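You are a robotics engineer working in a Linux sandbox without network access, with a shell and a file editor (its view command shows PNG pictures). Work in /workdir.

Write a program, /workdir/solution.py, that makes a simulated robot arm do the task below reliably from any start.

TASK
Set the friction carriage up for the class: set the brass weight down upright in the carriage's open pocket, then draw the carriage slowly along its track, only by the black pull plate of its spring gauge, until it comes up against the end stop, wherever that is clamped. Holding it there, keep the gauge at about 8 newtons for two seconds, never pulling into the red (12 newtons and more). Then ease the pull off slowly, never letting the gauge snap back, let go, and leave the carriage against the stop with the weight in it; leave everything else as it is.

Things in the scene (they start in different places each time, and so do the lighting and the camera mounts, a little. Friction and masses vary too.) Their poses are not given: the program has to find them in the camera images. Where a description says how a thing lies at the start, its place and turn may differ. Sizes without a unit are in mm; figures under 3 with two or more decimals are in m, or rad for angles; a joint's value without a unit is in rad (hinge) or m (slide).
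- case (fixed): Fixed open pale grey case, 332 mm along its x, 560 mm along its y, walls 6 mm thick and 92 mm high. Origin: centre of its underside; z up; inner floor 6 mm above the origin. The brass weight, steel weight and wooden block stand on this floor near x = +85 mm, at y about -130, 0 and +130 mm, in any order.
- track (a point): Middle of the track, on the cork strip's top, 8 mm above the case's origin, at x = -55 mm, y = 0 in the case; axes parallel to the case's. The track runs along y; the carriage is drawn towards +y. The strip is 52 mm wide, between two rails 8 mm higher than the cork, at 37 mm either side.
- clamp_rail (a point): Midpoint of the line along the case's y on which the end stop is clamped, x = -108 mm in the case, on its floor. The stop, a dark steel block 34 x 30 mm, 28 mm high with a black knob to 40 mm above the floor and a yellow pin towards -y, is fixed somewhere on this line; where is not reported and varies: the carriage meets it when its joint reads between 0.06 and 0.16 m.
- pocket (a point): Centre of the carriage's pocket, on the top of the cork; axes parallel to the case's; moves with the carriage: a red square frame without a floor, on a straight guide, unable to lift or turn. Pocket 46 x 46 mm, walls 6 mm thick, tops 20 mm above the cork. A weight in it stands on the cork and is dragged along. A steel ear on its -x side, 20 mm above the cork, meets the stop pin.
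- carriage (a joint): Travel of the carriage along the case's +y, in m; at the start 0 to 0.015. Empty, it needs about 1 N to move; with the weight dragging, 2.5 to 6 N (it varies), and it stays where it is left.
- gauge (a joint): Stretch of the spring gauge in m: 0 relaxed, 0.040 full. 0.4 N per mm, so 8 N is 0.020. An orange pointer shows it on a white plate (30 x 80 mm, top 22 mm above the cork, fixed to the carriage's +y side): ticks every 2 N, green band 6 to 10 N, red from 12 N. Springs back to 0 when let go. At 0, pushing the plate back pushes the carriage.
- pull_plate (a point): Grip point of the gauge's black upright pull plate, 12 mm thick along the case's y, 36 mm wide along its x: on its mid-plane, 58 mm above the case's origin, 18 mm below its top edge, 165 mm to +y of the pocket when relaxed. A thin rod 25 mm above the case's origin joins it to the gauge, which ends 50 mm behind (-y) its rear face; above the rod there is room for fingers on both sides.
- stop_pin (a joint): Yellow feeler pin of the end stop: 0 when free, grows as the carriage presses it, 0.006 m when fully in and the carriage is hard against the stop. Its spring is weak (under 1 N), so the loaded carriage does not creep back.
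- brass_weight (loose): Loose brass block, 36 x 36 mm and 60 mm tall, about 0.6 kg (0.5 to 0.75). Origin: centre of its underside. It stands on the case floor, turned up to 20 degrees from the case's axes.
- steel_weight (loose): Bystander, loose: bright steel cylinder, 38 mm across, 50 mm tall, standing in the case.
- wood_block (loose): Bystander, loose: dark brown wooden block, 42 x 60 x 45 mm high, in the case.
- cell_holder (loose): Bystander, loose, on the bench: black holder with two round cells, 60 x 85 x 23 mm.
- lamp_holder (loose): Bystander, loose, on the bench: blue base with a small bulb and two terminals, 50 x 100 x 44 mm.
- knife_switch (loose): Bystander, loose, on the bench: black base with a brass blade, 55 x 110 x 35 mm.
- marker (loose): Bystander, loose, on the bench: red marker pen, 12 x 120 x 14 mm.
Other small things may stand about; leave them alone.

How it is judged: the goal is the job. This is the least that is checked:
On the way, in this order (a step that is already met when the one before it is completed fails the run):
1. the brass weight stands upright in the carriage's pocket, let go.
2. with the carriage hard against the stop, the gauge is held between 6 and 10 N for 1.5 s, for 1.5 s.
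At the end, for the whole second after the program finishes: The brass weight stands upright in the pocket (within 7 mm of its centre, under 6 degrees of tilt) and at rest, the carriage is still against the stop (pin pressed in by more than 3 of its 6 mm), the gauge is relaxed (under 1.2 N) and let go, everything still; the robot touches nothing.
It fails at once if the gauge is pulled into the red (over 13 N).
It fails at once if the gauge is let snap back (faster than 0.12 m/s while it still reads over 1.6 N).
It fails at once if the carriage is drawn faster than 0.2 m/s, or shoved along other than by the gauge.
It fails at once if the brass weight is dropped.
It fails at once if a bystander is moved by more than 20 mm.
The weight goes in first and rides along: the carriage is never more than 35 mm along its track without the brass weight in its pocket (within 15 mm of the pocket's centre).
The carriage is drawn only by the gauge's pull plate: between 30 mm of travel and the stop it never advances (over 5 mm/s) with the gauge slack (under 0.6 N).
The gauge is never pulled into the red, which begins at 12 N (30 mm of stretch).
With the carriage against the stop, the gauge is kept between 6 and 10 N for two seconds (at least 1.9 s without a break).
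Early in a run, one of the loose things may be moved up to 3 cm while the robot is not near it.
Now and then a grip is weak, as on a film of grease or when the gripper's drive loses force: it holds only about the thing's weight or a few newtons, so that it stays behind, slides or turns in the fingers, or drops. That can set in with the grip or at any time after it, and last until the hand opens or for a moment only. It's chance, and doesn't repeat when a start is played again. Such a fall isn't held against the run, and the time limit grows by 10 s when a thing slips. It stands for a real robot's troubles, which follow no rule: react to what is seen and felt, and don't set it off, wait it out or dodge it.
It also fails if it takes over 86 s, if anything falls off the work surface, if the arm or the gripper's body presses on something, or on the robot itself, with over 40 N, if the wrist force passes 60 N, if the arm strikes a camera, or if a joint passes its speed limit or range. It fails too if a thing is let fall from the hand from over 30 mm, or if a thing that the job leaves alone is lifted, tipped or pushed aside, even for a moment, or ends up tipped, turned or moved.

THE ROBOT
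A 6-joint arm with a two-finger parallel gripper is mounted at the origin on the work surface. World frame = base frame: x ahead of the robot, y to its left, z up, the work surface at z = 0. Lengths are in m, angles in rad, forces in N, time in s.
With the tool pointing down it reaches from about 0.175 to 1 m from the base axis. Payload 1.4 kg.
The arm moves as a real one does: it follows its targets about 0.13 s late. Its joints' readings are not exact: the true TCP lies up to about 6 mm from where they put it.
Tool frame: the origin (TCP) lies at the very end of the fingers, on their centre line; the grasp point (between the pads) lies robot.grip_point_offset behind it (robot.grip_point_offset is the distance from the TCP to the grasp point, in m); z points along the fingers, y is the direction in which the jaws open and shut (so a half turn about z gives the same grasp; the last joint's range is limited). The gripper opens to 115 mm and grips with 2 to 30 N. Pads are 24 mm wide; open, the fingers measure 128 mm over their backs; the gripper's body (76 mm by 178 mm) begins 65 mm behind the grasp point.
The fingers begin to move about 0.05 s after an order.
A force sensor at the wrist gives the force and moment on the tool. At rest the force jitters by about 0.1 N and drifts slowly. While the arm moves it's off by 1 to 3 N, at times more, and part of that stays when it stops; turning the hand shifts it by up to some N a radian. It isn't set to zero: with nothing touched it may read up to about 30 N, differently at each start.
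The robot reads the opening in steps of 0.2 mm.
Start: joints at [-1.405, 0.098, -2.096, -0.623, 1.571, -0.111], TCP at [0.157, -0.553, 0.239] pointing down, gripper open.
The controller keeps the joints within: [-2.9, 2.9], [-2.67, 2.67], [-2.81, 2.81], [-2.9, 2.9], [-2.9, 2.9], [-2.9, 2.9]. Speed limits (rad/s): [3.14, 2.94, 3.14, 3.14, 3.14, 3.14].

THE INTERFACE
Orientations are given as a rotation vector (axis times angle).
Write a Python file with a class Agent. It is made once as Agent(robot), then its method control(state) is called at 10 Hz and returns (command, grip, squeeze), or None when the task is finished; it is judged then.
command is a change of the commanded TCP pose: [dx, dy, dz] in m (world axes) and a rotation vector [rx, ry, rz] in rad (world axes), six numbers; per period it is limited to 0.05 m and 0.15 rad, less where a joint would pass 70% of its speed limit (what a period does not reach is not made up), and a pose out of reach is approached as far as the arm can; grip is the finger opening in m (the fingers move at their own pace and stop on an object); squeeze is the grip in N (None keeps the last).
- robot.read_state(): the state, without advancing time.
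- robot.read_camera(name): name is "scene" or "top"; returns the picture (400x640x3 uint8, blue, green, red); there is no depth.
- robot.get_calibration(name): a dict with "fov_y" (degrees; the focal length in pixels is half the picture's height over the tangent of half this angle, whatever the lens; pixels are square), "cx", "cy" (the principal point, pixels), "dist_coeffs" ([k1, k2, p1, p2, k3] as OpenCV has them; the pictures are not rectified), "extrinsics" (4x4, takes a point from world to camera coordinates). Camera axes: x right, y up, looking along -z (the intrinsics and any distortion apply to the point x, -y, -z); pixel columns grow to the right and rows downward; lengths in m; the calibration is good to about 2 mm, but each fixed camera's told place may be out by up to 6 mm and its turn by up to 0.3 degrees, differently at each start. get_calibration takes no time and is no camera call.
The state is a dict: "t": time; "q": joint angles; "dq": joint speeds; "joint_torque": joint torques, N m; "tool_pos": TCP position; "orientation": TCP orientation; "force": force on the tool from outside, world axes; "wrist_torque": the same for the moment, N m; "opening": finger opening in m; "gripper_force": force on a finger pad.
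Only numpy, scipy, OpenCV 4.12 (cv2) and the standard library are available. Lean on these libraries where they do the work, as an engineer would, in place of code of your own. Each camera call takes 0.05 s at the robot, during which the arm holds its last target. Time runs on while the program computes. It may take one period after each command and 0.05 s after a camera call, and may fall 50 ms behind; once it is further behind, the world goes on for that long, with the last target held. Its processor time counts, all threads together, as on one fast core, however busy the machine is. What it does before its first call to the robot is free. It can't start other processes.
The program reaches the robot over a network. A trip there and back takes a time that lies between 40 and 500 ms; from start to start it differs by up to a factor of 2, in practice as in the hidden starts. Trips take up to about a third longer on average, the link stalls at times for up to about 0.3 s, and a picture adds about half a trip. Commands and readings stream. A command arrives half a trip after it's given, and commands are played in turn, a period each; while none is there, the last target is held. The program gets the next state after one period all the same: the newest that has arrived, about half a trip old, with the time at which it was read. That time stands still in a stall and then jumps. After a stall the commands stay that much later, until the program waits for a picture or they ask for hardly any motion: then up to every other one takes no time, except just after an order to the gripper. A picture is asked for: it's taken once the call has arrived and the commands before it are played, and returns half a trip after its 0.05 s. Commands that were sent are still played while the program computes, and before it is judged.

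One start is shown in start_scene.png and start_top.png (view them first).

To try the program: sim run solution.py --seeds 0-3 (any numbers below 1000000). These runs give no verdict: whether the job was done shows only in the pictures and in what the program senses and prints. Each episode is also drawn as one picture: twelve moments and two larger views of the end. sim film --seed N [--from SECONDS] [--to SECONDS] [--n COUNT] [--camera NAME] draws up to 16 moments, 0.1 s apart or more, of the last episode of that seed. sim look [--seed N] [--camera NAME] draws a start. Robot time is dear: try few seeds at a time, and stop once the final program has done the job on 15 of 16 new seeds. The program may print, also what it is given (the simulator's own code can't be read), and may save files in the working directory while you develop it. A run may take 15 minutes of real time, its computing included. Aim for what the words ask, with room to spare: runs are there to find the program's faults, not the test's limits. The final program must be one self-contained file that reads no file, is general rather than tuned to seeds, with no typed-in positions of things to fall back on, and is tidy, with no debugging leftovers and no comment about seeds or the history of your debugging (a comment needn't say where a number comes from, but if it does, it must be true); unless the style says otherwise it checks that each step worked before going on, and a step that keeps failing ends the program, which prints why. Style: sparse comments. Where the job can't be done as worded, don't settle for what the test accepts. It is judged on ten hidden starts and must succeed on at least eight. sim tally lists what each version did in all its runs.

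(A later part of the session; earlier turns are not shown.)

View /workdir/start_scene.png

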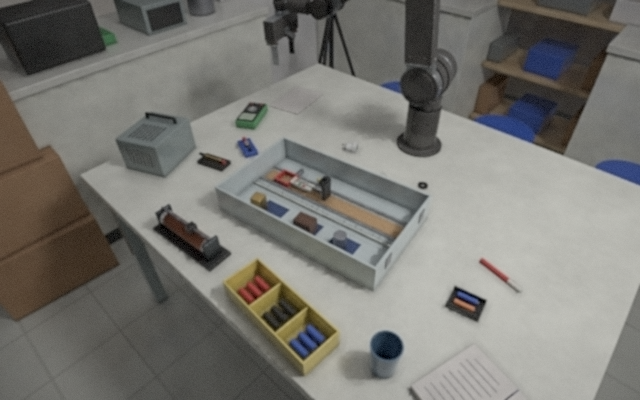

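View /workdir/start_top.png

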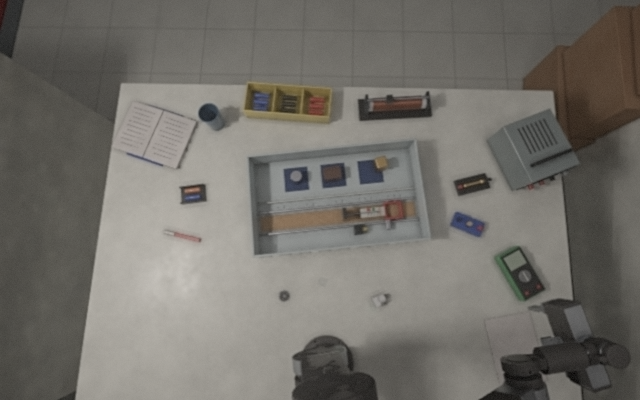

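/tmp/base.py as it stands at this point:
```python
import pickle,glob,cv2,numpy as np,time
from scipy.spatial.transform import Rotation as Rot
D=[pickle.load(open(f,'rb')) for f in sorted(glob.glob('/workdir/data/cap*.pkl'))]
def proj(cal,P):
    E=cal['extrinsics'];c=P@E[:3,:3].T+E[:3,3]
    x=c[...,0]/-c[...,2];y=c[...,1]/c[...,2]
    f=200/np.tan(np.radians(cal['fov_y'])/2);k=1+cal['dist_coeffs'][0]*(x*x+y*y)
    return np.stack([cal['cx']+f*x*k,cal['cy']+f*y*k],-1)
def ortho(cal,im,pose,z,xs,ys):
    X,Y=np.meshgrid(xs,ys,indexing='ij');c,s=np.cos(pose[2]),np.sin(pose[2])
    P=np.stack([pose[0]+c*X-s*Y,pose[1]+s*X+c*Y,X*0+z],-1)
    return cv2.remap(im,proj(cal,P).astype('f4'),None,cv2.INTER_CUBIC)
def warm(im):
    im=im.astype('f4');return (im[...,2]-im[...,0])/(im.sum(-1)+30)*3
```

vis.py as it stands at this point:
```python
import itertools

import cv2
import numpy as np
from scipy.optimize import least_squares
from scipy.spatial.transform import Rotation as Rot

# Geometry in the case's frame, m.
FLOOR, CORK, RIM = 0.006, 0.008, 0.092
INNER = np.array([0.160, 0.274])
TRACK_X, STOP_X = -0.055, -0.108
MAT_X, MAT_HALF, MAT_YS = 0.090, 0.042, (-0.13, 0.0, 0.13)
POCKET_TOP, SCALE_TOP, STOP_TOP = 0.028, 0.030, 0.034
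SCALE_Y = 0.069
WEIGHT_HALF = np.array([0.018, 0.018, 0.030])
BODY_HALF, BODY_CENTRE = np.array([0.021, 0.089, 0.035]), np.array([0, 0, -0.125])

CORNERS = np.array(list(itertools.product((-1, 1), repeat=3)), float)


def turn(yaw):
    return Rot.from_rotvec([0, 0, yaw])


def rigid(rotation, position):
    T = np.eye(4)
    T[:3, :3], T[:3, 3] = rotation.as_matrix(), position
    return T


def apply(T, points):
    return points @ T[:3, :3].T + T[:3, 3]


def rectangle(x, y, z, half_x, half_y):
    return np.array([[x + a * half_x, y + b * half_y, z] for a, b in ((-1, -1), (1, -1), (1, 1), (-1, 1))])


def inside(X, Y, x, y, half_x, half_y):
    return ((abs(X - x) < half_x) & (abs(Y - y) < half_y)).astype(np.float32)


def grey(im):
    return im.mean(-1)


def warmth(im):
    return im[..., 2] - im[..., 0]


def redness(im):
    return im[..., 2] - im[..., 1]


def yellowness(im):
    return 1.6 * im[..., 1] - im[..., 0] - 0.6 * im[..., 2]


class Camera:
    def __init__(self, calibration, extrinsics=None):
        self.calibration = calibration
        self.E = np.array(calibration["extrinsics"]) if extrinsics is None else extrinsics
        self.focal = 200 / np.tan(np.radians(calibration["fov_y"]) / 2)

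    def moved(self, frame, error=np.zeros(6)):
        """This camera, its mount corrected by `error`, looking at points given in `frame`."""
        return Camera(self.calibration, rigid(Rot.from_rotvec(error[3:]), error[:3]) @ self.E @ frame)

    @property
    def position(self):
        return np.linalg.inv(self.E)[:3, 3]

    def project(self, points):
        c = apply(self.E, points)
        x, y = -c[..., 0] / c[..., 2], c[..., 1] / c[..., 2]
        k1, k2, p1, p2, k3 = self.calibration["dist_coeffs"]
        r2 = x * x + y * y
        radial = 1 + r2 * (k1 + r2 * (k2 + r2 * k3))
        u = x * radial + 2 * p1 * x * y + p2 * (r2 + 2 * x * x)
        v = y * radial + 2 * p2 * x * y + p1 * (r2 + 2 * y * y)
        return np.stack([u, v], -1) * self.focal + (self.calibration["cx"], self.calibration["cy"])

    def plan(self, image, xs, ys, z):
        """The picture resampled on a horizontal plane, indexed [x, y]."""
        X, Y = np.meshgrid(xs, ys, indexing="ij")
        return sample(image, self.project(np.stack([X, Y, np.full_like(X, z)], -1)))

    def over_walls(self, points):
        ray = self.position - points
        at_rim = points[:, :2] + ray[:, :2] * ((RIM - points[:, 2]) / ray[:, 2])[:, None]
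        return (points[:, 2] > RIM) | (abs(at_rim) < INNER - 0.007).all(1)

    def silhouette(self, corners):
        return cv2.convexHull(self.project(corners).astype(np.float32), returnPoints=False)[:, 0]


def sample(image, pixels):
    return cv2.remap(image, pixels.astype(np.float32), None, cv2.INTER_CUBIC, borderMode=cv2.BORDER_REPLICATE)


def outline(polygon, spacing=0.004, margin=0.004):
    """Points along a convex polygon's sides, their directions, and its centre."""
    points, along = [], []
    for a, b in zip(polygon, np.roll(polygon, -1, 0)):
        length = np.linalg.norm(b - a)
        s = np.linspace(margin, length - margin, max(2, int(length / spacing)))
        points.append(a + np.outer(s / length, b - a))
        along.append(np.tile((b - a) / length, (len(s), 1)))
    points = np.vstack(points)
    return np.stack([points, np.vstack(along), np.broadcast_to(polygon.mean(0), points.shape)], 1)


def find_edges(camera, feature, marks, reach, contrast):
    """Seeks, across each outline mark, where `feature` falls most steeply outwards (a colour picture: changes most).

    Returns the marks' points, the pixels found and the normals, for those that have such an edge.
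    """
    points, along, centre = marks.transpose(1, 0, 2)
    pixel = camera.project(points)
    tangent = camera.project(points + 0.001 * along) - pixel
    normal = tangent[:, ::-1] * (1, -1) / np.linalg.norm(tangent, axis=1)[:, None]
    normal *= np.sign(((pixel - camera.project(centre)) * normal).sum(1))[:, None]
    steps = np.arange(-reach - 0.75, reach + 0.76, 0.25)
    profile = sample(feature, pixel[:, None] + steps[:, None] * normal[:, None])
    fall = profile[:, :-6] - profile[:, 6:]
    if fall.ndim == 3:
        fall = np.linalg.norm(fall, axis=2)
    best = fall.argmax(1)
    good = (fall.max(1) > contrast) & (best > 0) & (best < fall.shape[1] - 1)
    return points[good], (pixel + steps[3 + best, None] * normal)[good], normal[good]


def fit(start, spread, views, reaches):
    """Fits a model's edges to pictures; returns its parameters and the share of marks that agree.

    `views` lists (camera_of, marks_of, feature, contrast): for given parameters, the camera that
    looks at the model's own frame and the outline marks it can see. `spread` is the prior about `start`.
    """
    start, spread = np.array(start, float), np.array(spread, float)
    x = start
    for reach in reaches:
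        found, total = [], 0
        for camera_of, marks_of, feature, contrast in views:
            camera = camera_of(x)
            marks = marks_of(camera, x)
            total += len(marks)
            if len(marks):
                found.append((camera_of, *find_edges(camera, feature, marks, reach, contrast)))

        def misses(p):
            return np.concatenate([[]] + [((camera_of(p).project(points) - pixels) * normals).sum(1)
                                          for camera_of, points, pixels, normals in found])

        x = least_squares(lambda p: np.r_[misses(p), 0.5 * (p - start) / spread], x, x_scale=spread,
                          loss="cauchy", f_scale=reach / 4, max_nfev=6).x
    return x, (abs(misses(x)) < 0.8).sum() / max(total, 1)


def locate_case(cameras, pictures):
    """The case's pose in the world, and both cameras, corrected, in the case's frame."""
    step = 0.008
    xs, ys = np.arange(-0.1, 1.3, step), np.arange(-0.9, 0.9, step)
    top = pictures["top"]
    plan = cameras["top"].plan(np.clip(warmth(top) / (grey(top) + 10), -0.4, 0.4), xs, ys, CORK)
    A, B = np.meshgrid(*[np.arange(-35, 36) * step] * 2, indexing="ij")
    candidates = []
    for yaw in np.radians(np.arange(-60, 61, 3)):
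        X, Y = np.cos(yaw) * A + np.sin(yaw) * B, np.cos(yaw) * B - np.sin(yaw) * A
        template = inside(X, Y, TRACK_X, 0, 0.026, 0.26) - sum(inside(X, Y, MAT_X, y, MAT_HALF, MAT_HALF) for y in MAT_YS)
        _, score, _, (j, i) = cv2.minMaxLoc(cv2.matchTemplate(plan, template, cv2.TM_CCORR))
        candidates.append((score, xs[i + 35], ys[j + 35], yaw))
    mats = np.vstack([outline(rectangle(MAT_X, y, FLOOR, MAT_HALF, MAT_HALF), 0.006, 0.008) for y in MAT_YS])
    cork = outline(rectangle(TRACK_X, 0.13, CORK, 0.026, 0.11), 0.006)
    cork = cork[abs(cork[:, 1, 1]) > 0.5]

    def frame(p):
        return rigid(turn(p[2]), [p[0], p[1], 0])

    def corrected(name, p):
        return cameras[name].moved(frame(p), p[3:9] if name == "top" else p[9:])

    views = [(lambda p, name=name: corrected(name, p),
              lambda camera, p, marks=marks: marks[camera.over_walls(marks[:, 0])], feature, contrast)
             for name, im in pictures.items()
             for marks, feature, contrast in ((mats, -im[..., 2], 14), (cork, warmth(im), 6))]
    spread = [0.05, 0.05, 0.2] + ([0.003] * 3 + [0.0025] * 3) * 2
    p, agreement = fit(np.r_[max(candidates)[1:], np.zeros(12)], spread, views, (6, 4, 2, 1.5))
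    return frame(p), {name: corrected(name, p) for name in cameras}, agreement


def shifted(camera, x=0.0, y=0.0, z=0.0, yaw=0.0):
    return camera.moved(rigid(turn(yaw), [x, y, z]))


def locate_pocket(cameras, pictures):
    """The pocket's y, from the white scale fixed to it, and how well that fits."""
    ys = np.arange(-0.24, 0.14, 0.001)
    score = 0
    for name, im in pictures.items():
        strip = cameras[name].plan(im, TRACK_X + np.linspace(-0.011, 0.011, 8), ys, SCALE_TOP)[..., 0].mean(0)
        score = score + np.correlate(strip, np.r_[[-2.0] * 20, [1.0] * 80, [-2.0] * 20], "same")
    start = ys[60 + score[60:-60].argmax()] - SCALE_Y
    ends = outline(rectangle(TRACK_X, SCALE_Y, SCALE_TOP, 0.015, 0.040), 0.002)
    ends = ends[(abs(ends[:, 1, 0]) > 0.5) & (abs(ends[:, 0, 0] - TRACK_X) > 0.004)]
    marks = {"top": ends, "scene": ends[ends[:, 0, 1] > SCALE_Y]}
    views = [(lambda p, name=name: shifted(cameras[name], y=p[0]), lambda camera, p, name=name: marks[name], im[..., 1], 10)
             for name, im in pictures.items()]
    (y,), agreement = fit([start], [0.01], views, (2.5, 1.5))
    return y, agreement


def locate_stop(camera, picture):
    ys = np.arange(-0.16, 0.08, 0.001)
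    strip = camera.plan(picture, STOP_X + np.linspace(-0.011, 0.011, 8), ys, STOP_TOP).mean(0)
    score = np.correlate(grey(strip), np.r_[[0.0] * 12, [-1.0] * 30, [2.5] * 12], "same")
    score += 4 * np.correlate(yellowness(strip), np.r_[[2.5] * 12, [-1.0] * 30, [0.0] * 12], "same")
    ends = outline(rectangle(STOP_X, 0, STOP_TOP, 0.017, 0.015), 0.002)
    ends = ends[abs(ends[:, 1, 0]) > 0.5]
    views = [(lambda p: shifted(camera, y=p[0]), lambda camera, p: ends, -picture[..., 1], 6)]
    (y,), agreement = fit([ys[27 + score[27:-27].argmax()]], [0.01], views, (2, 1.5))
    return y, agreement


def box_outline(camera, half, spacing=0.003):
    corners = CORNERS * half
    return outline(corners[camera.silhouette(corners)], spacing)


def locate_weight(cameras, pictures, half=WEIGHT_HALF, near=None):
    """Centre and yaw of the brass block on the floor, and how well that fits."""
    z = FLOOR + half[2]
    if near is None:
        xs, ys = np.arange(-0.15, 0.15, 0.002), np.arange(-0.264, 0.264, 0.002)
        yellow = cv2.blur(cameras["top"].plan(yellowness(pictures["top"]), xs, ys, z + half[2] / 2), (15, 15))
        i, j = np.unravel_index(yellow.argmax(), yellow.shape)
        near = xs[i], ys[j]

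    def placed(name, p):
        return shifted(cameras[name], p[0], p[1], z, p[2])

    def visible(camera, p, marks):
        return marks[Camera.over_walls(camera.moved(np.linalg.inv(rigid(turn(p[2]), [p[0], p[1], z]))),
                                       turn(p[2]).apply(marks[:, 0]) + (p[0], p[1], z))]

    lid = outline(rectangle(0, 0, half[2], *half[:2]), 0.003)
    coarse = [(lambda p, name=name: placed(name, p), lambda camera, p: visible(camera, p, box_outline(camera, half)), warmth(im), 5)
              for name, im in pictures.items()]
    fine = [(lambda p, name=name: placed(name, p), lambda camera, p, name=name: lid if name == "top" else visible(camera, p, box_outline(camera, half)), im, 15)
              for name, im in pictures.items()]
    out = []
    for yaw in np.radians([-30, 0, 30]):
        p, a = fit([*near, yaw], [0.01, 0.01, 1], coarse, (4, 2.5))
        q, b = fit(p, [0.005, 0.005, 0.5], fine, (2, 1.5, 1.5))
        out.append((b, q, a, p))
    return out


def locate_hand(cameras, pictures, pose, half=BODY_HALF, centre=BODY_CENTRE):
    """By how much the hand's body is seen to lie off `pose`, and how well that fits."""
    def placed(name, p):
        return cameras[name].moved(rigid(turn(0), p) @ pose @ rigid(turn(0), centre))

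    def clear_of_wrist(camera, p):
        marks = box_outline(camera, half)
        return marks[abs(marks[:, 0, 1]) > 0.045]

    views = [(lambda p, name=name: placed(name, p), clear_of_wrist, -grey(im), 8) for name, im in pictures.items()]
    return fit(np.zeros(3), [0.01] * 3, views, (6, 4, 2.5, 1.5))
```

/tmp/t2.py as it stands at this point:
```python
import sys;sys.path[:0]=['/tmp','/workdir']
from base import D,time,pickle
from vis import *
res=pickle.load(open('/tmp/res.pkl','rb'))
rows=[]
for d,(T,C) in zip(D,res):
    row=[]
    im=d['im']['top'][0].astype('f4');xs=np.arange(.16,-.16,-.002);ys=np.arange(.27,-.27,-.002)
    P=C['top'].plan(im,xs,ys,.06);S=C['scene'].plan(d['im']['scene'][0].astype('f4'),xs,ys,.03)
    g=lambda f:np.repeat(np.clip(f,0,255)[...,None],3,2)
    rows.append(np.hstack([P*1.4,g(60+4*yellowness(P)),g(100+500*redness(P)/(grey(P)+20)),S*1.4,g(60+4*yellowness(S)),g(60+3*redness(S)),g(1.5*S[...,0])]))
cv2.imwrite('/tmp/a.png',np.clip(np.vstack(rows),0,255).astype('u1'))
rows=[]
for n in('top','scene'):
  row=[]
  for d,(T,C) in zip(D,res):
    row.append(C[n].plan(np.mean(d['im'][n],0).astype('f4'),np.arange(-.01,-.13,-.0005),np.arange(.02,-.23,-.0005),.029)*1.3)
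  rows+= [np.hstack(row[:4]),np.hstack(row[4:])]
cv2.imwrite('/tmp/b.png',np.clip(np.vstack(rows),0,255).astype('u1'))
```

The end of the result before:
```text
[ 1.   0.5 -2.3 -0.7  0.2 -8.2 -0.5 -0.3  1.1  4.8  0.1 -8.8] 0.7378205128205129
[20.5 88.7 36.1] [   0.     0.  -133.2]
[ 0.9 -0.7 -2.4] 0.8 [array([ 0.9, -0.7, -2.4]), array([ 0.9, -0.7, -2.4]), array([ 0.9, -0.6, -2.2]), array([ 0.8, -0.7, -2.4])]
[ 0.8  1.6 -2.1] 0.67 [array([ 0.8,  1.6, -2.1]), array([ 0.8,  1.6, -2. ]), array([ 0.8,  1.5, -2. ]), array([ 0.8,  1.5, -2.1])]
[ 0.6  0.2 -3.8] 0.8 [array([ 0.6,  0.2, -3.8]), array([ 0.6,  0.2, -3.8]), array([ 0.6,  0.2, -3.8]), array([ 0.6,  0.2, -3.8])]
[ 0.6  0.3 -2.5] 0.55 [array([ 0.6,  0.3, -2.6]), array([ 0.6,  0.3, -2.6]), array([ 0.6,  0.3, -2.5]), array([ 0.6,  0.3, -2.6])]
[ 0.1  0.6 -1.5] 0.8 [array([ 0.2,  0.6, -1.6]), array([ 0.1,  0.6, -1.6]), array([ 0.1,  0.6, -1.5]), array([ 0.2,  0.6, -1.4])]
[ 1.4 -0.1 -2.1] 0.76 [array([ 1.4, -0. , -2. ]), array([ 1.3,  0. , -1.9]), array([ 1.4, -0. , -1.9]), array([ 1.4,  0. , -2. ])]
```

```bash
cd /workdir; python3 - <<'E'
s=open('vis.py').read()
head=s[:s.index('def locate_pocket')]
head=head.replace("np.array([0.021, 0.089, 0.035]), np.array([0, 0, -0.125])","np.array([0.0205, 0.0887, 0.036]), np.array([0, 0, -0.1332])")
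head=head.replace("SCALE_Y = 0.069\n","""SCALE_Y, PLATE_Y, POCKET_TO_STOP = 0.069, 0.165, 0.056
PLATE_THICKNESS, PLATE_GRIP_Z = 0.012, 0.058
""").replace("CORNERS = np","""SPRING = 400.0
HOLD_STRETCH, HOLD_TIME = 0.020, 2.3
PULL_SPEED, EASE_SPEED = 0.025, 0.015
PICK_Z, TRAVEL_Z = 0.037, 0.105
WEIGHT_SQUEEZE, PLATE_SQUEEZE = 20.0, 25.0
PERIOD = 0.1

CORNERS = np""")
head='"""Loads the friction carriage with the brass weight and draws it to its stop by the spring gauge."""\n'+head
body='''def locate_pocket(cameras, pictures, span):
    """The pocket's y within `span`, from the white scale fixed to it, and how well that fits."""
    ys = np.arange(span[0] - 0.06, span[1] + 0.06, 0.001) + SCALE_Y
    score = 0
    for name, im in pictures.items():
        strip = cameras[name].plan(im[..., 0], TRACK_X + np.linspace(-0.011, 0.011, 8), ys, SCALE_TOP).mean(0)
        score = score + np.correlate(strip, np.r_[[-2.0] * 20, [1.0] * 80, [-2.0] * 20], "valid")
    start = ys[60 + score.argmax()] - SCALE_Y

    def ends(half_length):
        marks = outline(rectangle(TRACK_X, SCALE_Y, SCALE_TOP, 0.015, half_length), 0.002)
        return marks[(abs(marks[:, 1, 0]) > 0.5) & (abs(marks[:, 0, 0] - TRACK_X) > 0.004)]

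    # Blur makes the white scale look longer than it is; the scene camera sees its front face too.
    front = ends(0.0443)
    marks = {"top": ends(0.0418), "scene": front[front[:, 0, 1] > SCALE_Y]}
    views = [(lambda p, name=name: shifted(cameras[name], y=p[0]), lambda camera, p, name=name: marks[name], im[..., 1], 10)
             for name, im in pictures.items()]
    (y,), agreement = fit([start], [0.01], views, (2.5, 1.5))
    return y, agreement


def locate_stop(camera, picture):
    """The end stop's y, and how well that fits."""
    ys = np.arange(-0.14, 0.08, 0.001)
    strip = camera.plan(picture, STOP_X + np.linspace(-0.011, 0.011, 8), ys, STOP_TOP).mean(0)
    score = np.correlate(grey(strip), np.r_[[0.0] * 12, [-1.0] * 30, [2.5] * 12], "valid")
    score += 4 * np.correlate(yellowness(strip), np.r_[[2.5] * 12, [-1.0] * 30, [0.0] * 12], "valid")
    ends = outline(rectangle(STOP_X, 0, STOP_TOP, 0.017, 0.015), 0.002)
    ends = ends[abs(ends[:, 1, 0]) > 0.5]
    views = [(lambda p: shifted(camera, y=p[0]), lambda camera, p: ends, -picture[..., 1], 6)]
    (y,), agreement = fit([ys[27 + score.argmax()]], [0.01], views, (2, 1.5))
    return y, agreement


def box_outline(camera, half):
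    corners = CORNERS * half
    return outline(corners[camera.silhouette(corners)], 0.003)


def fit_weight(cameras, pictures, pose_of, starts, spread):
    """Fits the brass block, whose centre is at `pose_of(parameters)`: first by colour, then by sharp edges."""
    lid = outline(rectangle(0, 0, WEIGHT_HALF[2], *WEIGHT_HALF[:2]), 0.003)

    def views(sharp):
        for name, im in pictures.items():
            def marks_of(camera, p, name=name):
                marks = lid if sharp and name == "top" else box_outline(camera, WEIGHT_HALF)
                return marks[cameras[name].over_walls(apply(pose_of(p), marks[:, 0]))]

            yield (lambda p, name=name: cameras[name].moved(pose_of(p)), marks_of,
                   *((im, 15) if sharp else (warmth(im) + yellowness(im), 8)))

    by_colour, by_edges = list(views(False)), list(views(True))
    fits = [fit(fit(start, spread, by_colour, (4, 2.5))[0], np.divide(spread, 2), by_edges, (2, 1.5, 1.5)) for start in starts]
    return max(fits, key=lambda result: result[1])


def standing(base):
    return lambda p: rigid(turn(p[2]), [p[0], p[1], base + WEIGHT_HALF[2]])


def locate_weight(cameras, pictures):
    """The x, y and yaw of the brass block standing on the floor, and how well that fits."""
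    xs, ys = np.arange(-0.15, 0.15, 0.002), np.arange(-0.264, 0.264, 0.002)
    yellow = cv2.blur(cameras["top"].plan(yellowness(pictures["top"]), xs, ys, 0.05), (15, 15))
    i, j = np.unravel_index(yellow.argmax(), yellow.shape)
    starts = [(xs[i], ys[j], yaw) for yaw in np.radians([-30, 0, 30])]
    return fit_weight(cameras, pictures, standing(FLOOR), starts, [0.01, 0.01, 1])


def locate_hand(cameras, pictures, pose):
    """By how much the gripper's body is seen to lie off the tool `pose`, and how well that fits."""
    def placed(name, p):
        return cameras[name].moved(rigid(turn(0), p) @ pose @ rigid(turn(0), BODY_CENTRE))

    def clear_of_wrist(camera, p):
        marks = box_outline(camera, BODY_HALF)
        return marks[abs(marks[:, 0, 1]) > 0.045]

    views = [(lambda p, name=name: placed(name, p), clear_of_wrist, -grey(im), 8) for name, im in pictures.items()]
    return fit(np.zeros(3), [0.01] * 3, views, (6, 4, 2.5, 1.5))


def bystander_points(camera, picture, weight_pose):
    """Floor-plan points of the things beside the weight: all are redder than the floor and its mats."""
    tint = cv2.GaussianBlur(redness(picture) / (grey(picture) + 20), (0, 0), 1)
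    weight = np.zeros(tint.shape, np.uint8)
    hull = cv2.convexHull(camera.project(apply(weight_pose, CORNERS * WEIGHT_HALF)).round().astype(np.int32))
    cv2.fillConvexPoly(weight, hull, 1)
    tint[cv2.dilate(weight, np.ones((7, 7), np.uint8)) > 0] = -1
    xs, ys = np.arange(0.015, 0.15, 0.002), np.arange(-0.26, 0.26, 0.002)
    plan = camera.plan(tint, xs, ys, 0.053)
    mask = cv2.morphologyEx((plan > np.median(plan) + 0.018).astype(np.uint8), cv2.MORPH_OPEN, np.ones((6, 6), np.uint8))
    i, j = np.nonzero(mask)
    return np.c_[xs[i], ys[j]]


def clearance(points, obstacles):
    to_walls = (INNER - abs(points)).min()
    return min(to_walls, cdist(points, obstacles).min()) if len(obstacles) else to_walls


def plan_grasp(weight, obstacles):
    """The hand's yaw and opening that leave the fingers most room."""
    def room(yaw):
        fingers = [(a, side * b, 0) for a in (-0.012, 0, 0.012) for b in (0.023, 0.030) for side in (-1, 1)]
        return clearance(turn(yaw).apply(fingers)[:, :2] + weight[:2], obstacles)

    yaws = (weight[2] + np.array([0, np.pi / 2]) + np.pi / 2) % np.pi - np.pi / 2
    yaw = max(yaws, key=lambda yaw: min(room(yaw), 0.022) - 0.001 * abs(yaw))
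    return yaw, 2 * (WEIGHT_HALF[0] + 0.005 + np.clip(room(yaw) / 2 - 0.002, 0, 0.005))


def hand_rotation(yaw):
    return turn(yaw) * Rot.from_rotvec([np.pi, 0, 0])


class Abort(Exception):
    pass


class Agent:
    """The job is one generator of commands; positions are the true TCP's, in the case's frame."""

    def __init__(self, robot):
        self.robot = robot
        self.history = []
        self.grip, self.squeeze = 0.06, WEIGHT_SQUEEZE
        self.offset = np.zeros(3)
        self.job = self.run()

    def control(self, state):
        self.history.append(state)
        try:
            return next(self.job, None)
        except Abort as reason:
            print(f"Giving up at {state['t']:.1f} s: {reason}")
            return None

    # Sensing

    @property
    def state(self):
        return self.history[-1]

    def tool_pose(self):
        pose = np.linalg.inv(self.case) @ rigid(Rot.from_rotvec(self.state["orientation"]), self.state["tool_pos"])
        pose[:3, 3] += self.offset
        return pose

    def tool_position(self):
        return self.tool_pose()[:3, 3]

    def force(self, samples=3):
        return np.mean([s["force"] for s in self.history[-samples:]], 0) @ self.case[:3, :3]

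    def look(self, *names):
        pictures = {name: self.robot.read_camera(name).astype(np.float32) for name in names or ("top", "scene")}
        self.history.append(self.robot.read_state())
        return pictures

    def holds(self, width):
        return abs(self.state["opening"] - width) < 0.004

    # Moving

    def command(self, shift=(0, 0, 0), spin=(0, 0, 0)):
        axes = self.case[:3, :3]
        return np.r_[axes @ shift, axes @ spin], self.grip, self.squeeze

    def wait(self, seconds):
        for _ in range(round(seconds / PERIOD)):
            yield self.command()

    def move(self, *waypoints, speed=0.15, yaw=None, ramp=0.4, unless=lambda: False):
        """Follows the waypoints with rounded corners; stops short and returns False once `unless()` holds."""
        path = np.vstack([self.position, *waypoints])
        distance = np.r_[0, np.cumsum(np.linalg.norm(np.diff(path, axis=0), axis=1))] + 1e-9 * np.arange(len(path))
        goal = self.rotation if yaw is None else hand_rotation(yaw)
        spin = (goal * self.rotation.inv()).as_rotvec()
        count = int(np.ceil(max(distance[-1] / speed, np.linalg.norm(spin) / 1.0) / PERIOD))
        share = np.linspace(0, 1, count + 1)
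        track = np.column_stack([np.interp(share * distance[-1], distance, axis) for axis in path.T] + [share])
        window = round(ramp / PERIOD)
        steps = np.column_stack([np.convolve(axis, np.ones(window) / window) for axis in np.diff(track, axis=0).T])
        for step in steps:
            if unless():
                return False
            self.position = self.position + step[:3]
            self.rotation = Rot.from_rotvec(spin * step[3]) * self.rotation
            yield self.command(step[:3], spin * step[3])
        return True

    def settle(self):
        """Waits until the readings show the arm at rest at its commanded place, or at rest for long."""
        for waited in range(20):
            yield self.command()
            recent = self.history[-3:]
            fresh = recent[-1]["t"] - recent[0]["t"] > 0.15
            still = np.ptp([s["tool_pos"] for s in recent], axis=0).max() < 0.0004
            arrived = np.linalg.norm(self.tool_position() - self.position) < 0.0015
            if fresh and still and waited >= 2 and (arrived or waited >= 12):
                return

    def close_on(self, width, squeeze):
        self.grip, self.squeeze = 0.0, squeeze
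        for _ in range(20):
            yield self.command()
            openings = [s["opening"] for s in self.history[-3:]]
            if np.ptp(openings) < 0.0005 and min(s["gripper_force"] for s in self.history[-2:]) > 1:
                break
        return self.holds(width)

    def open_to(self, opening):
        self.grip = opening
        for _ in range(20):
            yield self.command()
            if self.state["opening"] > opening - 0.002:
                return
        raise Abort("the fingers do not open")

    # The job

    def run(self):
        self.find_apparatus()
        yield from self.load_weight()
        yield from self.draw_carriage()
        self.check_result()

    def find_apparatus(self):
        told = {name: Camera(self.robot.get_calibration(name)) for name in ("top", "scene")}
        for _ in range(3):
            pictures = self.look()
            self.case, self.cameras, case_fit = locate_case(told, pictures)
            self.pocket, pocket_fit = locate_pocket(self.cameras, pictures, (-0.22, -0.15))
            stop, stop_fit = locate_stop(self.cameras["top"], pictures["top"])
            print(f"case {case_fit:.2f} pocket {self.pocket:.4f} {pocket_fit:.2f} stop {stop:.4f} {stop_fit:.2f}")  #DBG
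            if case_fit > 0.55 and pocket_fit > 0.4 and stop_fit > 0.4:
                self.pocket_at_stop = stop - POCKET_TO_STOP
                self.position = self.tool_position()
                self.rotation = Rot.from_matrix(self.tool_pose()[:3, :3])
                return
        raise Abort("the case, the carriage or the stop cannot be made out")

    def survey(self):
        """From beside the weights, measures where the hand truly is and where the weight stands."""
        for y in (-0.11, -0.06, -0.15):
            yield from self.move([-0.085, y, 0.125], speed=0.3, yaw=0, ramp=0.6)
            yield from self.settle()
            pictures = self.look()
            error, hand_fit = locate_hand(self.cameras, pictures, self.tool_pose())
            weight, weight_fit = locate_weight(self.cameras, pictures)
            print(f"{self.state['t']:.1f} hand {(error*1e3).round(1)} {hand_fit:.2f} weight {weight.round(4)} {weight_fit:.2f}")  #DBG
            if hand_fit > 0.5 and weight_fit > 0.45:
                self.offset += error
                self.position = self.tool_position()
                return weight, bystander_points(self.cameras["top"], pictures["top"], standing(FLOOR)(weight))
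        raise Abort("the hand or the standing weight cannot be made out")

    def load_weight(self):
        for _ in range(4):
            weight, obstacles = yield from self.survey()
            yaw, opening = plan_grasp(weight, obstacles)
            if (yield from self.pick(weight, yaw, opening)) and (yield from self.place(yaw, obstacles)):
                return
            yield from self.open_to(opening)
            yield from self.move([*self.position[:2], 0.125])
        raise Abort("the weight could not be set in the pocket")

    def pick(self, weight, yaw, opening):
        self.grip = opening
        yield from self.move([*weight[:2], TRAVEL_Z], speed=0.25, yaw=yaw, ramp=0.5)
        yield from self.settle()
        pictures = self.look("scene")
        seen, agreement = fit_weight(self.cameras, pictures, standing(FLOOR), [weight], [0.01, 0.01, 0.2])
        print(f"{self.state['t']:.1f} hover {((seen-weight)*[1e3,1e3,57]).round(1)} {agreement:.2f} yaw {yaw:.2f} open {opening:.3f}")  #DBG
        if agreement < 0.35 or np.linalg.norm(seen[:2] - weight[:2]) > 0.005:
            print("The weight is no longer where it was seen.")
            return False
        free = self.force()

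        def bumped():
            return self.force(1)[2] - free[2] > 7

        yield from self.move([*weight[:2], 0.072], speed=0.1, ramp=0.2)
        yield from self.move([*weight[:2], PICK_Z], speed=0.04, ramp=0.2, unless=bumped)
        yield from self.settle()
        if bumped():
            print("The fingers met something on the way down.")
            return False
        self.empty = self.force()
        return (yield from self.close_on(2 * WEIGHT_HALF[0], WEIGHT_SQUEEZE))

    def place(self, yaw, obstacles):
        start, above = self.position[:2], np.array([TRACK_X, self.pocket])
        route = [start, (0.005, start[1]), (0.005, self.pocket), above]
        swept = np.vstack([np.linspace(a, b, 30) for a, b in zip(route, route[1:])])
        lift = 0.036 if clearance(swept[10:], obstacles) > 0.034 else 0.066

        def lost():
            return not self.holds(2 * WEIGHT_HALF[0])

        yield from self.move([*start, PICK_Z + lift], speed=0.08, ramp=0.3)
        yield from self.move(*([*point, PICK_Z + lift] for point in route[1:]), speed=0.2,
                             yaw=np.round(yaw / (np.pi / 2)) * np.pi / 2, unless=lost)
        yield from self.settle()
        if lost():
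            print("The weight slipped from the fingers.")
            return False
        pictures = self.look()  #DBG
        print(f"{self.state['t']:.1f} lift {lift} load {(self.force()-self.empty).round(1)} hand", locate_hand(self.cameras, pictures, self.tool_pose()), (self.tool_position()-self.position).round(4))  #DBG
        loaded = self.force()

        def touching():
            return self.force(2)[2] - loaded[2] > 3.5

        seat = PICK_Z + CORK - FLOOR
        yield from self.move([*above, seat + POCKET_TOP - CORK - 0.002], speed=0.04, ramp=0.2, unless=touching)
        yield from self.settle()
        if touching():
            raise Abort("rim")
        yield from self.move([*above, seat], speed=0.03, ramp=0.2, unless=touching)
        yield from self.settle()
        if not touching():
            yield from self.move([*above, seat - 0.004], speed=0.003, ramp=0.1, unless=touching)
        print(f"{self.state['t']:.1f} seat {(self.tool_position()[2]-seat)*1e3:.1f} {(self.position[2]-seat)*1e3:.1f} {(self.force()-loaded).round(1)}")  #DBG
        yield from self.open_to(0.054)
        yield from self.move([*above, TRAVEL_Z], [TRACK_X, self.pocket + PLATE_Y, TRAVEL_Z], speed=0.15, yaw=0, ramp=0.3)
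        yield from self.settle()
        return True

    def see_pocket(self, span):
        for _ in range(3):
            y, agreement = locate_pocket(self.cameras, self.look("scene"), span)
            if agreement > 0.5:
                return y
        raise Abort("the carriage cannot be made out")

    def draw_carriage(self):
        pictures = self.look()  #DBG
        print(f"{self.state['t']:.1f} hand", locate_hand(self.cameras, pictures, self.tool_pose()), 'pocket', locate_pocket(self.cameras, {"scene": pictures["scene"]}, (-.22, -.15)))  #DBG
        self.grip = 0.036
        grip_z = PLATE_GRIP_Z - self.robot.grip_point_offset
        yield from self.move([TRACK_X, self.pocket + PLATE_Y + 0.002, grip_z], speed=0.05)
        yield from self.settle()
        slack = self.force()
        if not (yield from self.close_on(PLATE_THICKNESS, PLATE_SQUEEZE)):
            raise Abort("plate")
        print(f"{self.state['t']:.1f} gripped {(self.force(2)-slack).round(2)}")  #DBG
        yield from self.move([TRACK_X, self.pocket_at_stop + PLATE_Y + HOLD_STRETCH, grip_z], speed=PULL_SPEED,
                             unless=lambda: slack[1] - self.force(2)[1] > 10.5)
        for _ in range(2):
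            yield from self.settle()
            pictures = self.look()
            pocket = self.see_pocket((self.pocket_at_stop - 0.02, self.pocket_at_stop + 0.02))
            stretch = self.tool_position()[1] - pocket - PLATE_Y
            print(f"{self.state['t']:.1f} pocket-stop {(pocket-self.pocket_at_stop)*1e3:.1f} gauge {stretch*SPRING:.2f} force {(self.force()-slack).round(2)}")  #DBG
            yield from self.move(self.position + [0, np.clip(HOLD_STRETCH - stretch, -0.008, 0.008), 0], speed=0.01)
        yield from self.wait(HOLD_TIME)
        yield from self.move([TRACK_X, pocket + PLATE_Y + 0.003, grip_z], speed=EASE_SPEED)
        yield from self.settle()
        before = self.force()  #DBG
        for self.grip in np.arange(PLATE_THICKNESS, 0.024, 0.0015):
            yield self.command()
        yield from self.open_to(0.036)
        print(f"{self.state['t']:.1f} let go {(before-self.force()).round(2)} drift {(self.force()-slack).round(2)}")  #DBG
        yield from self.move([*self.position[:2], 0.125], speed=0.1)
        yield from self.move([-0.085, 0.2, 0.125], speed=0.2)  #DBG
        yield from self.settle()

    def check_result(self):
        pictures = self.look()
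        for n in pictures: print(n, locate_pocket(self.cameras, {n: pictures[n]}, (-.15, 0))[0] - self.pocket_at_stop)  #DBG
'''
open('solution.py','w').write((head+body).replace("from scipy.spatial.transform","from scipy.spatial.distance import cdist\nfrom scipy.spatial.transform"))
E
cat > logtail.py <<'E'


import pickle as _pk, time as _tm
_Base = Agent
class Agent(_Base):
    def __init__(s, robot):
        super().__init__(robot); s._shots=[]; s._log=[]
    def look(s,*names):
        p=super().look(*names)
        s._shots.append(({n:im.astype('u1') for n,im in p.items()},s.state,s.offset.copy())); return p
    def control(s,st):
        try: out=super().control(st)
        except Exception:
            import traceback; traceback.print_exc(); out=None
        s._log.append((st,s.position.copy() if hasattr(s,'position') else None,s.grip,s.offset.copy()))
        if out is None:
            name='/workdir/data/run_%d.pkl'%(_tm.time_ns()//1000%10**11); print(name)
            _pk.dump(dict(shots=s._shots,log=s._log,case=s.case,cams={n:(c.calibration,c.E) for n,c in s.cameras.items()},pocket=s.pocket,at_stop=s.pocket_at_stop),open(name,'wb'))
        return out
E
cat > /tmp/t6.py <<'E'
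import sys;sys.path[:0]=['/tmp','/workdir']
from base import D,time,pickle
from solution import *
res=pickle.load(open('/tmp/res.pkl','rb'));tl=[]
for d,(T,C) in zip(D,res):
    pics={n:d['im'][n][0].astype('f4') for n in C}
    w,a=locate_weight(C,pics);ob=bystander_points(C['top'],pics['top'],standing(FLOOR)(w));yaw,op=plan_grasp(w,ob)
    print(w.round(4),round(a,2),round(yaw,2),round(op,3),[np.round(locate_pocket(C,{n:pics[n]},(-.22,-.15)),4) for n in C],locate_stop(C['top'],pics['top']))
    m=np.clip(C['top'].plan(pics['top'],np.arange(.17,-.03,-.001),np.arange(.28,-.28,-.001),.053)*1.3,0,255).astype('u1')
    f=lambda p:(int((.28-p[1])*1e3),int((.17-p[0])*1e3))
    for p in ob: m[f(p)[::-1]]=(0,0,255)
    for sd in(-1,1): cv2.line(m,*[f(turn(yaw).apply([a,sd*(op/2+.003),0])[:2]+w[:2]) for a in(-.012,.012)],(0,255,0),6)
    tl.append(m)
cv2.imwrite('/tmp/a.png',np.vstack([np.hstack(tl[i:i+2]) for i in(0,2,4,6)]))
E
python3 /tmp/t6.py
```

View /tmp/a.png

```text
[ 0.0755  0.0324 -0.1804] 0.71 -0.18 0.056 [array([-0.1862,  1.    ]), array([-0.1866,  1.    ])] (np.float64(-0.018528904575502984), np.float64(0.8823529411764706))
[ 0.0721 -0.1203  0.28  ] 0.67 0.28 0.056 [array([-0.1886,  1.    ]), array([-0.1898,  1.    ])] (np.float64(-0.040442350776422685), np.float64(0.8235294117647058))
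[0.0855 0.0556 0.1776] 0.89 0.18 0.056 [array([-0.1818,  1.    ]), array([-0.1819,  1.    ])] (np.float64(-0.0046007750708428495), np.float64(0.8823529411764706))
[ 0.0854 -0.1313  0.0702] 0.83 0.07 0.056 [array([-0.1835,  1.    ]), array([-0.1832,  1.    ])] (np.float64(-0.03828778411021073), np.float64(1.0))
[0.074  0.025  1.1272] 0.63 -0.44 0.056 [array([-0.1902,  1.    ]), array([-0.1919,  1.    ])] (np.float64(-0.024759850028869504), np.float64(0.8235294117647058))
[ 0.1103 -0.1404  0.0758] 0.94 0.08 0.056 [array([-0.1901,  1.    ]), array([-0.1889,  1.    ])] (np.float64(-0.04277162061239396), np.float64(1.0))
[0.0648 0.0261 0.1243] 0.77 0.12 0.056 [array([-0.1886,  1.    ]), array([-0.1887,  1.    ])] (np.float64(-0.04293339914791543), np.float64(0.8823529411764706))
[ 0.1116 -0.1574 -0.7449] 0.79 -0.74 0.056 [array([-0.1952,  1.    ]), array([-0.1956,  1.    ])] (np.float64(-0.00866557416424856), np.float64(1.0))
```

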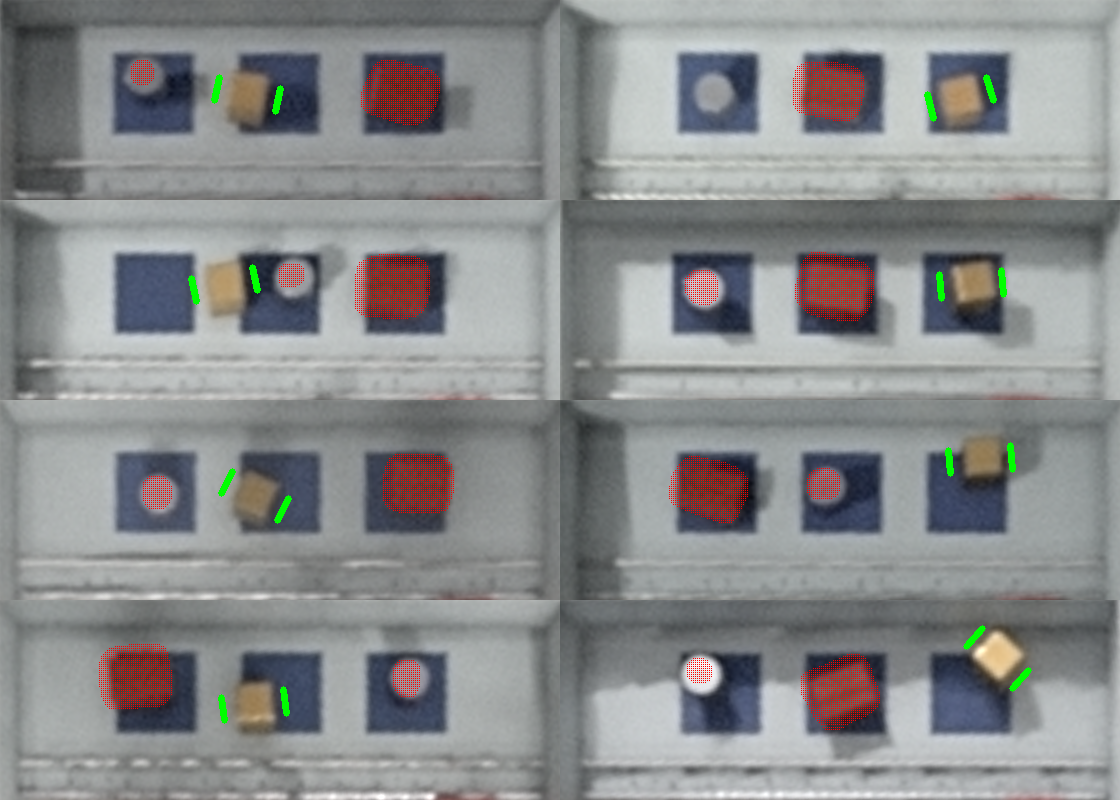

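```bash
cd /workdir; python3 - <<'E'
s=open('solution.py').read()
a=s.index('def bystander_points');b=s.index('def clearance')
s=s[:a]+'''def bystander_points(camera, picture, weight_pose):
    """Floor-plan points of the wooden block (by its colour) and the steel weight (by its round top)."""
    step = 0.002
    xs, ys = np.arange(0.0, 0.16, step), np.arange(-0.27, 0.27, step)
    X, Y = np.meshgrid(xs, ys, indexing="ij")
    weight = np.zeros(picture.shape[:2], np.uint8)
    hull = cv2.convexHull(camera.project(apply(weight_pose, CORNERS * WEIGHT_HALF)).round().astype(np.int32))
    cv2.fillConvexPoly(weight, hull, 1)
    weight = camera.plan(cv2.dilate(weight, np.ones((5, 5), np.uint8)), xs, ys, STEEL_TOP) > 0
    plan = camera.plan(picture, xs, ys, STEEL_TOP)
    tint = cv2.blur(redness(plan) / (grey(plan) + 20), (3, 3))
    tint -= np.median(tint)
    wood = cv2.morphologyEx(((tint > 0.09) & ~weight).astype(np.uint8), cv2.MORPH_OPEN, np.ones((6, 6), np.uint8)) > 0

    gradient = cv2.Sobel(plan[..., 2], -1, 0, 1) + 1j * cv2.Sobel(plan[..., 2], -1, 1, 0)
    direction = gradient ** 2 / (abs(gradient) ** 2 + 20 ** 2)
    ring = step * (np.arange(-12, 13)[:, None] + 1j * np.arange(-12, 13))
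    radial = np.exp(2j * np.angle(ring) - ((abs(ring) - STEEL_RADIUS) / step) ** 2)
    roundness = cv2.filter2D(direction.real, -1, radial.real) + cv2.filter2D(direction.imag, -1, radial.imag)
    roundness[cv2.dilate((wood | weight).astype(np.uint8), np.ones((9, 9), np.uint8)) > 0] = 0
    centre = roundness.argmax()
    steel = np.hypot(X - X.flat[centre], Y - Y.flat[centre]) < STEEL_RADIUS + step
    return np.c_[X[wood | steel], Y[wood | steel]]


'''+s[b:]
s=s.replace("BODY_HALF, BODY","STEEL_RADIUS, STEEL_TOP = 0.019, 0.056\nBODY_HALF, BODY",1).replace("min(room(yaw), 0.022)","min(room(yaw), 0.030)")
open('solution.py','w').write(s)
E
python3 /tmp/t6.py >/dev/null; cat solution.py logtail.py > dev.py; sim run dev.py --seeds 3
```

View /tmp/a.png

```text
seed 3: ran (36.92 s, 0.26 s of it while the program computed)
  peaks (forces smoothed over 0.04 s; joint_speed as a share of its limit): {'wrist_N': 11.98, 'joint_speed': 0.2}
  printed:
    case 0.89 pocket -0.1837 1.00 stop -0.0385 1.00
    3.6 hand [ 1.3  0.2 -1.9] 0.82 weight [ 0.0852 -0.1314  0.1592] 0.87
    5.7 hover [0.4 0.6 9.9] 0.72 yaw 0.16 open 0.056
    11.1 lift 0.036 load [ 0.2  0.3 -6.5] hand (array([-0.00017704,  0.00011984, -0.00052964]), np.float64(0.8046875)) [0.0005 0.0001 0.0002]
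    14.0 seat -0.9 -2.0 [-0.6  0.5  2.5]
    17.1 hand (array([-0.00051898,  0.00032831, -0.00013211]), np.float64(0.8984375)) pocket (np.float64(-0.183536016351975), np.float64(1.0))
    19.6 gripped [-1.18 -1.2   0.17]
    25.1 pocket-stop 4.1 gauge 6.21 force [ 6.43 -5.9  -3.55]
    26.8 pocket-stop 4.6 gauge 7.59 force [ 6.86 -7.67 -5.39]
    32.6 let go [ 3.46 -1.5  -0.87] drift [-0.23 -0.06 -0.14]
    top 0.003969233745749728
    scene 0.004599828711907533
    /workdir/data/run_20330659452.pkl
seed 3 drawn, picture: /workdir/pics/film_10_3.png
1 run
```

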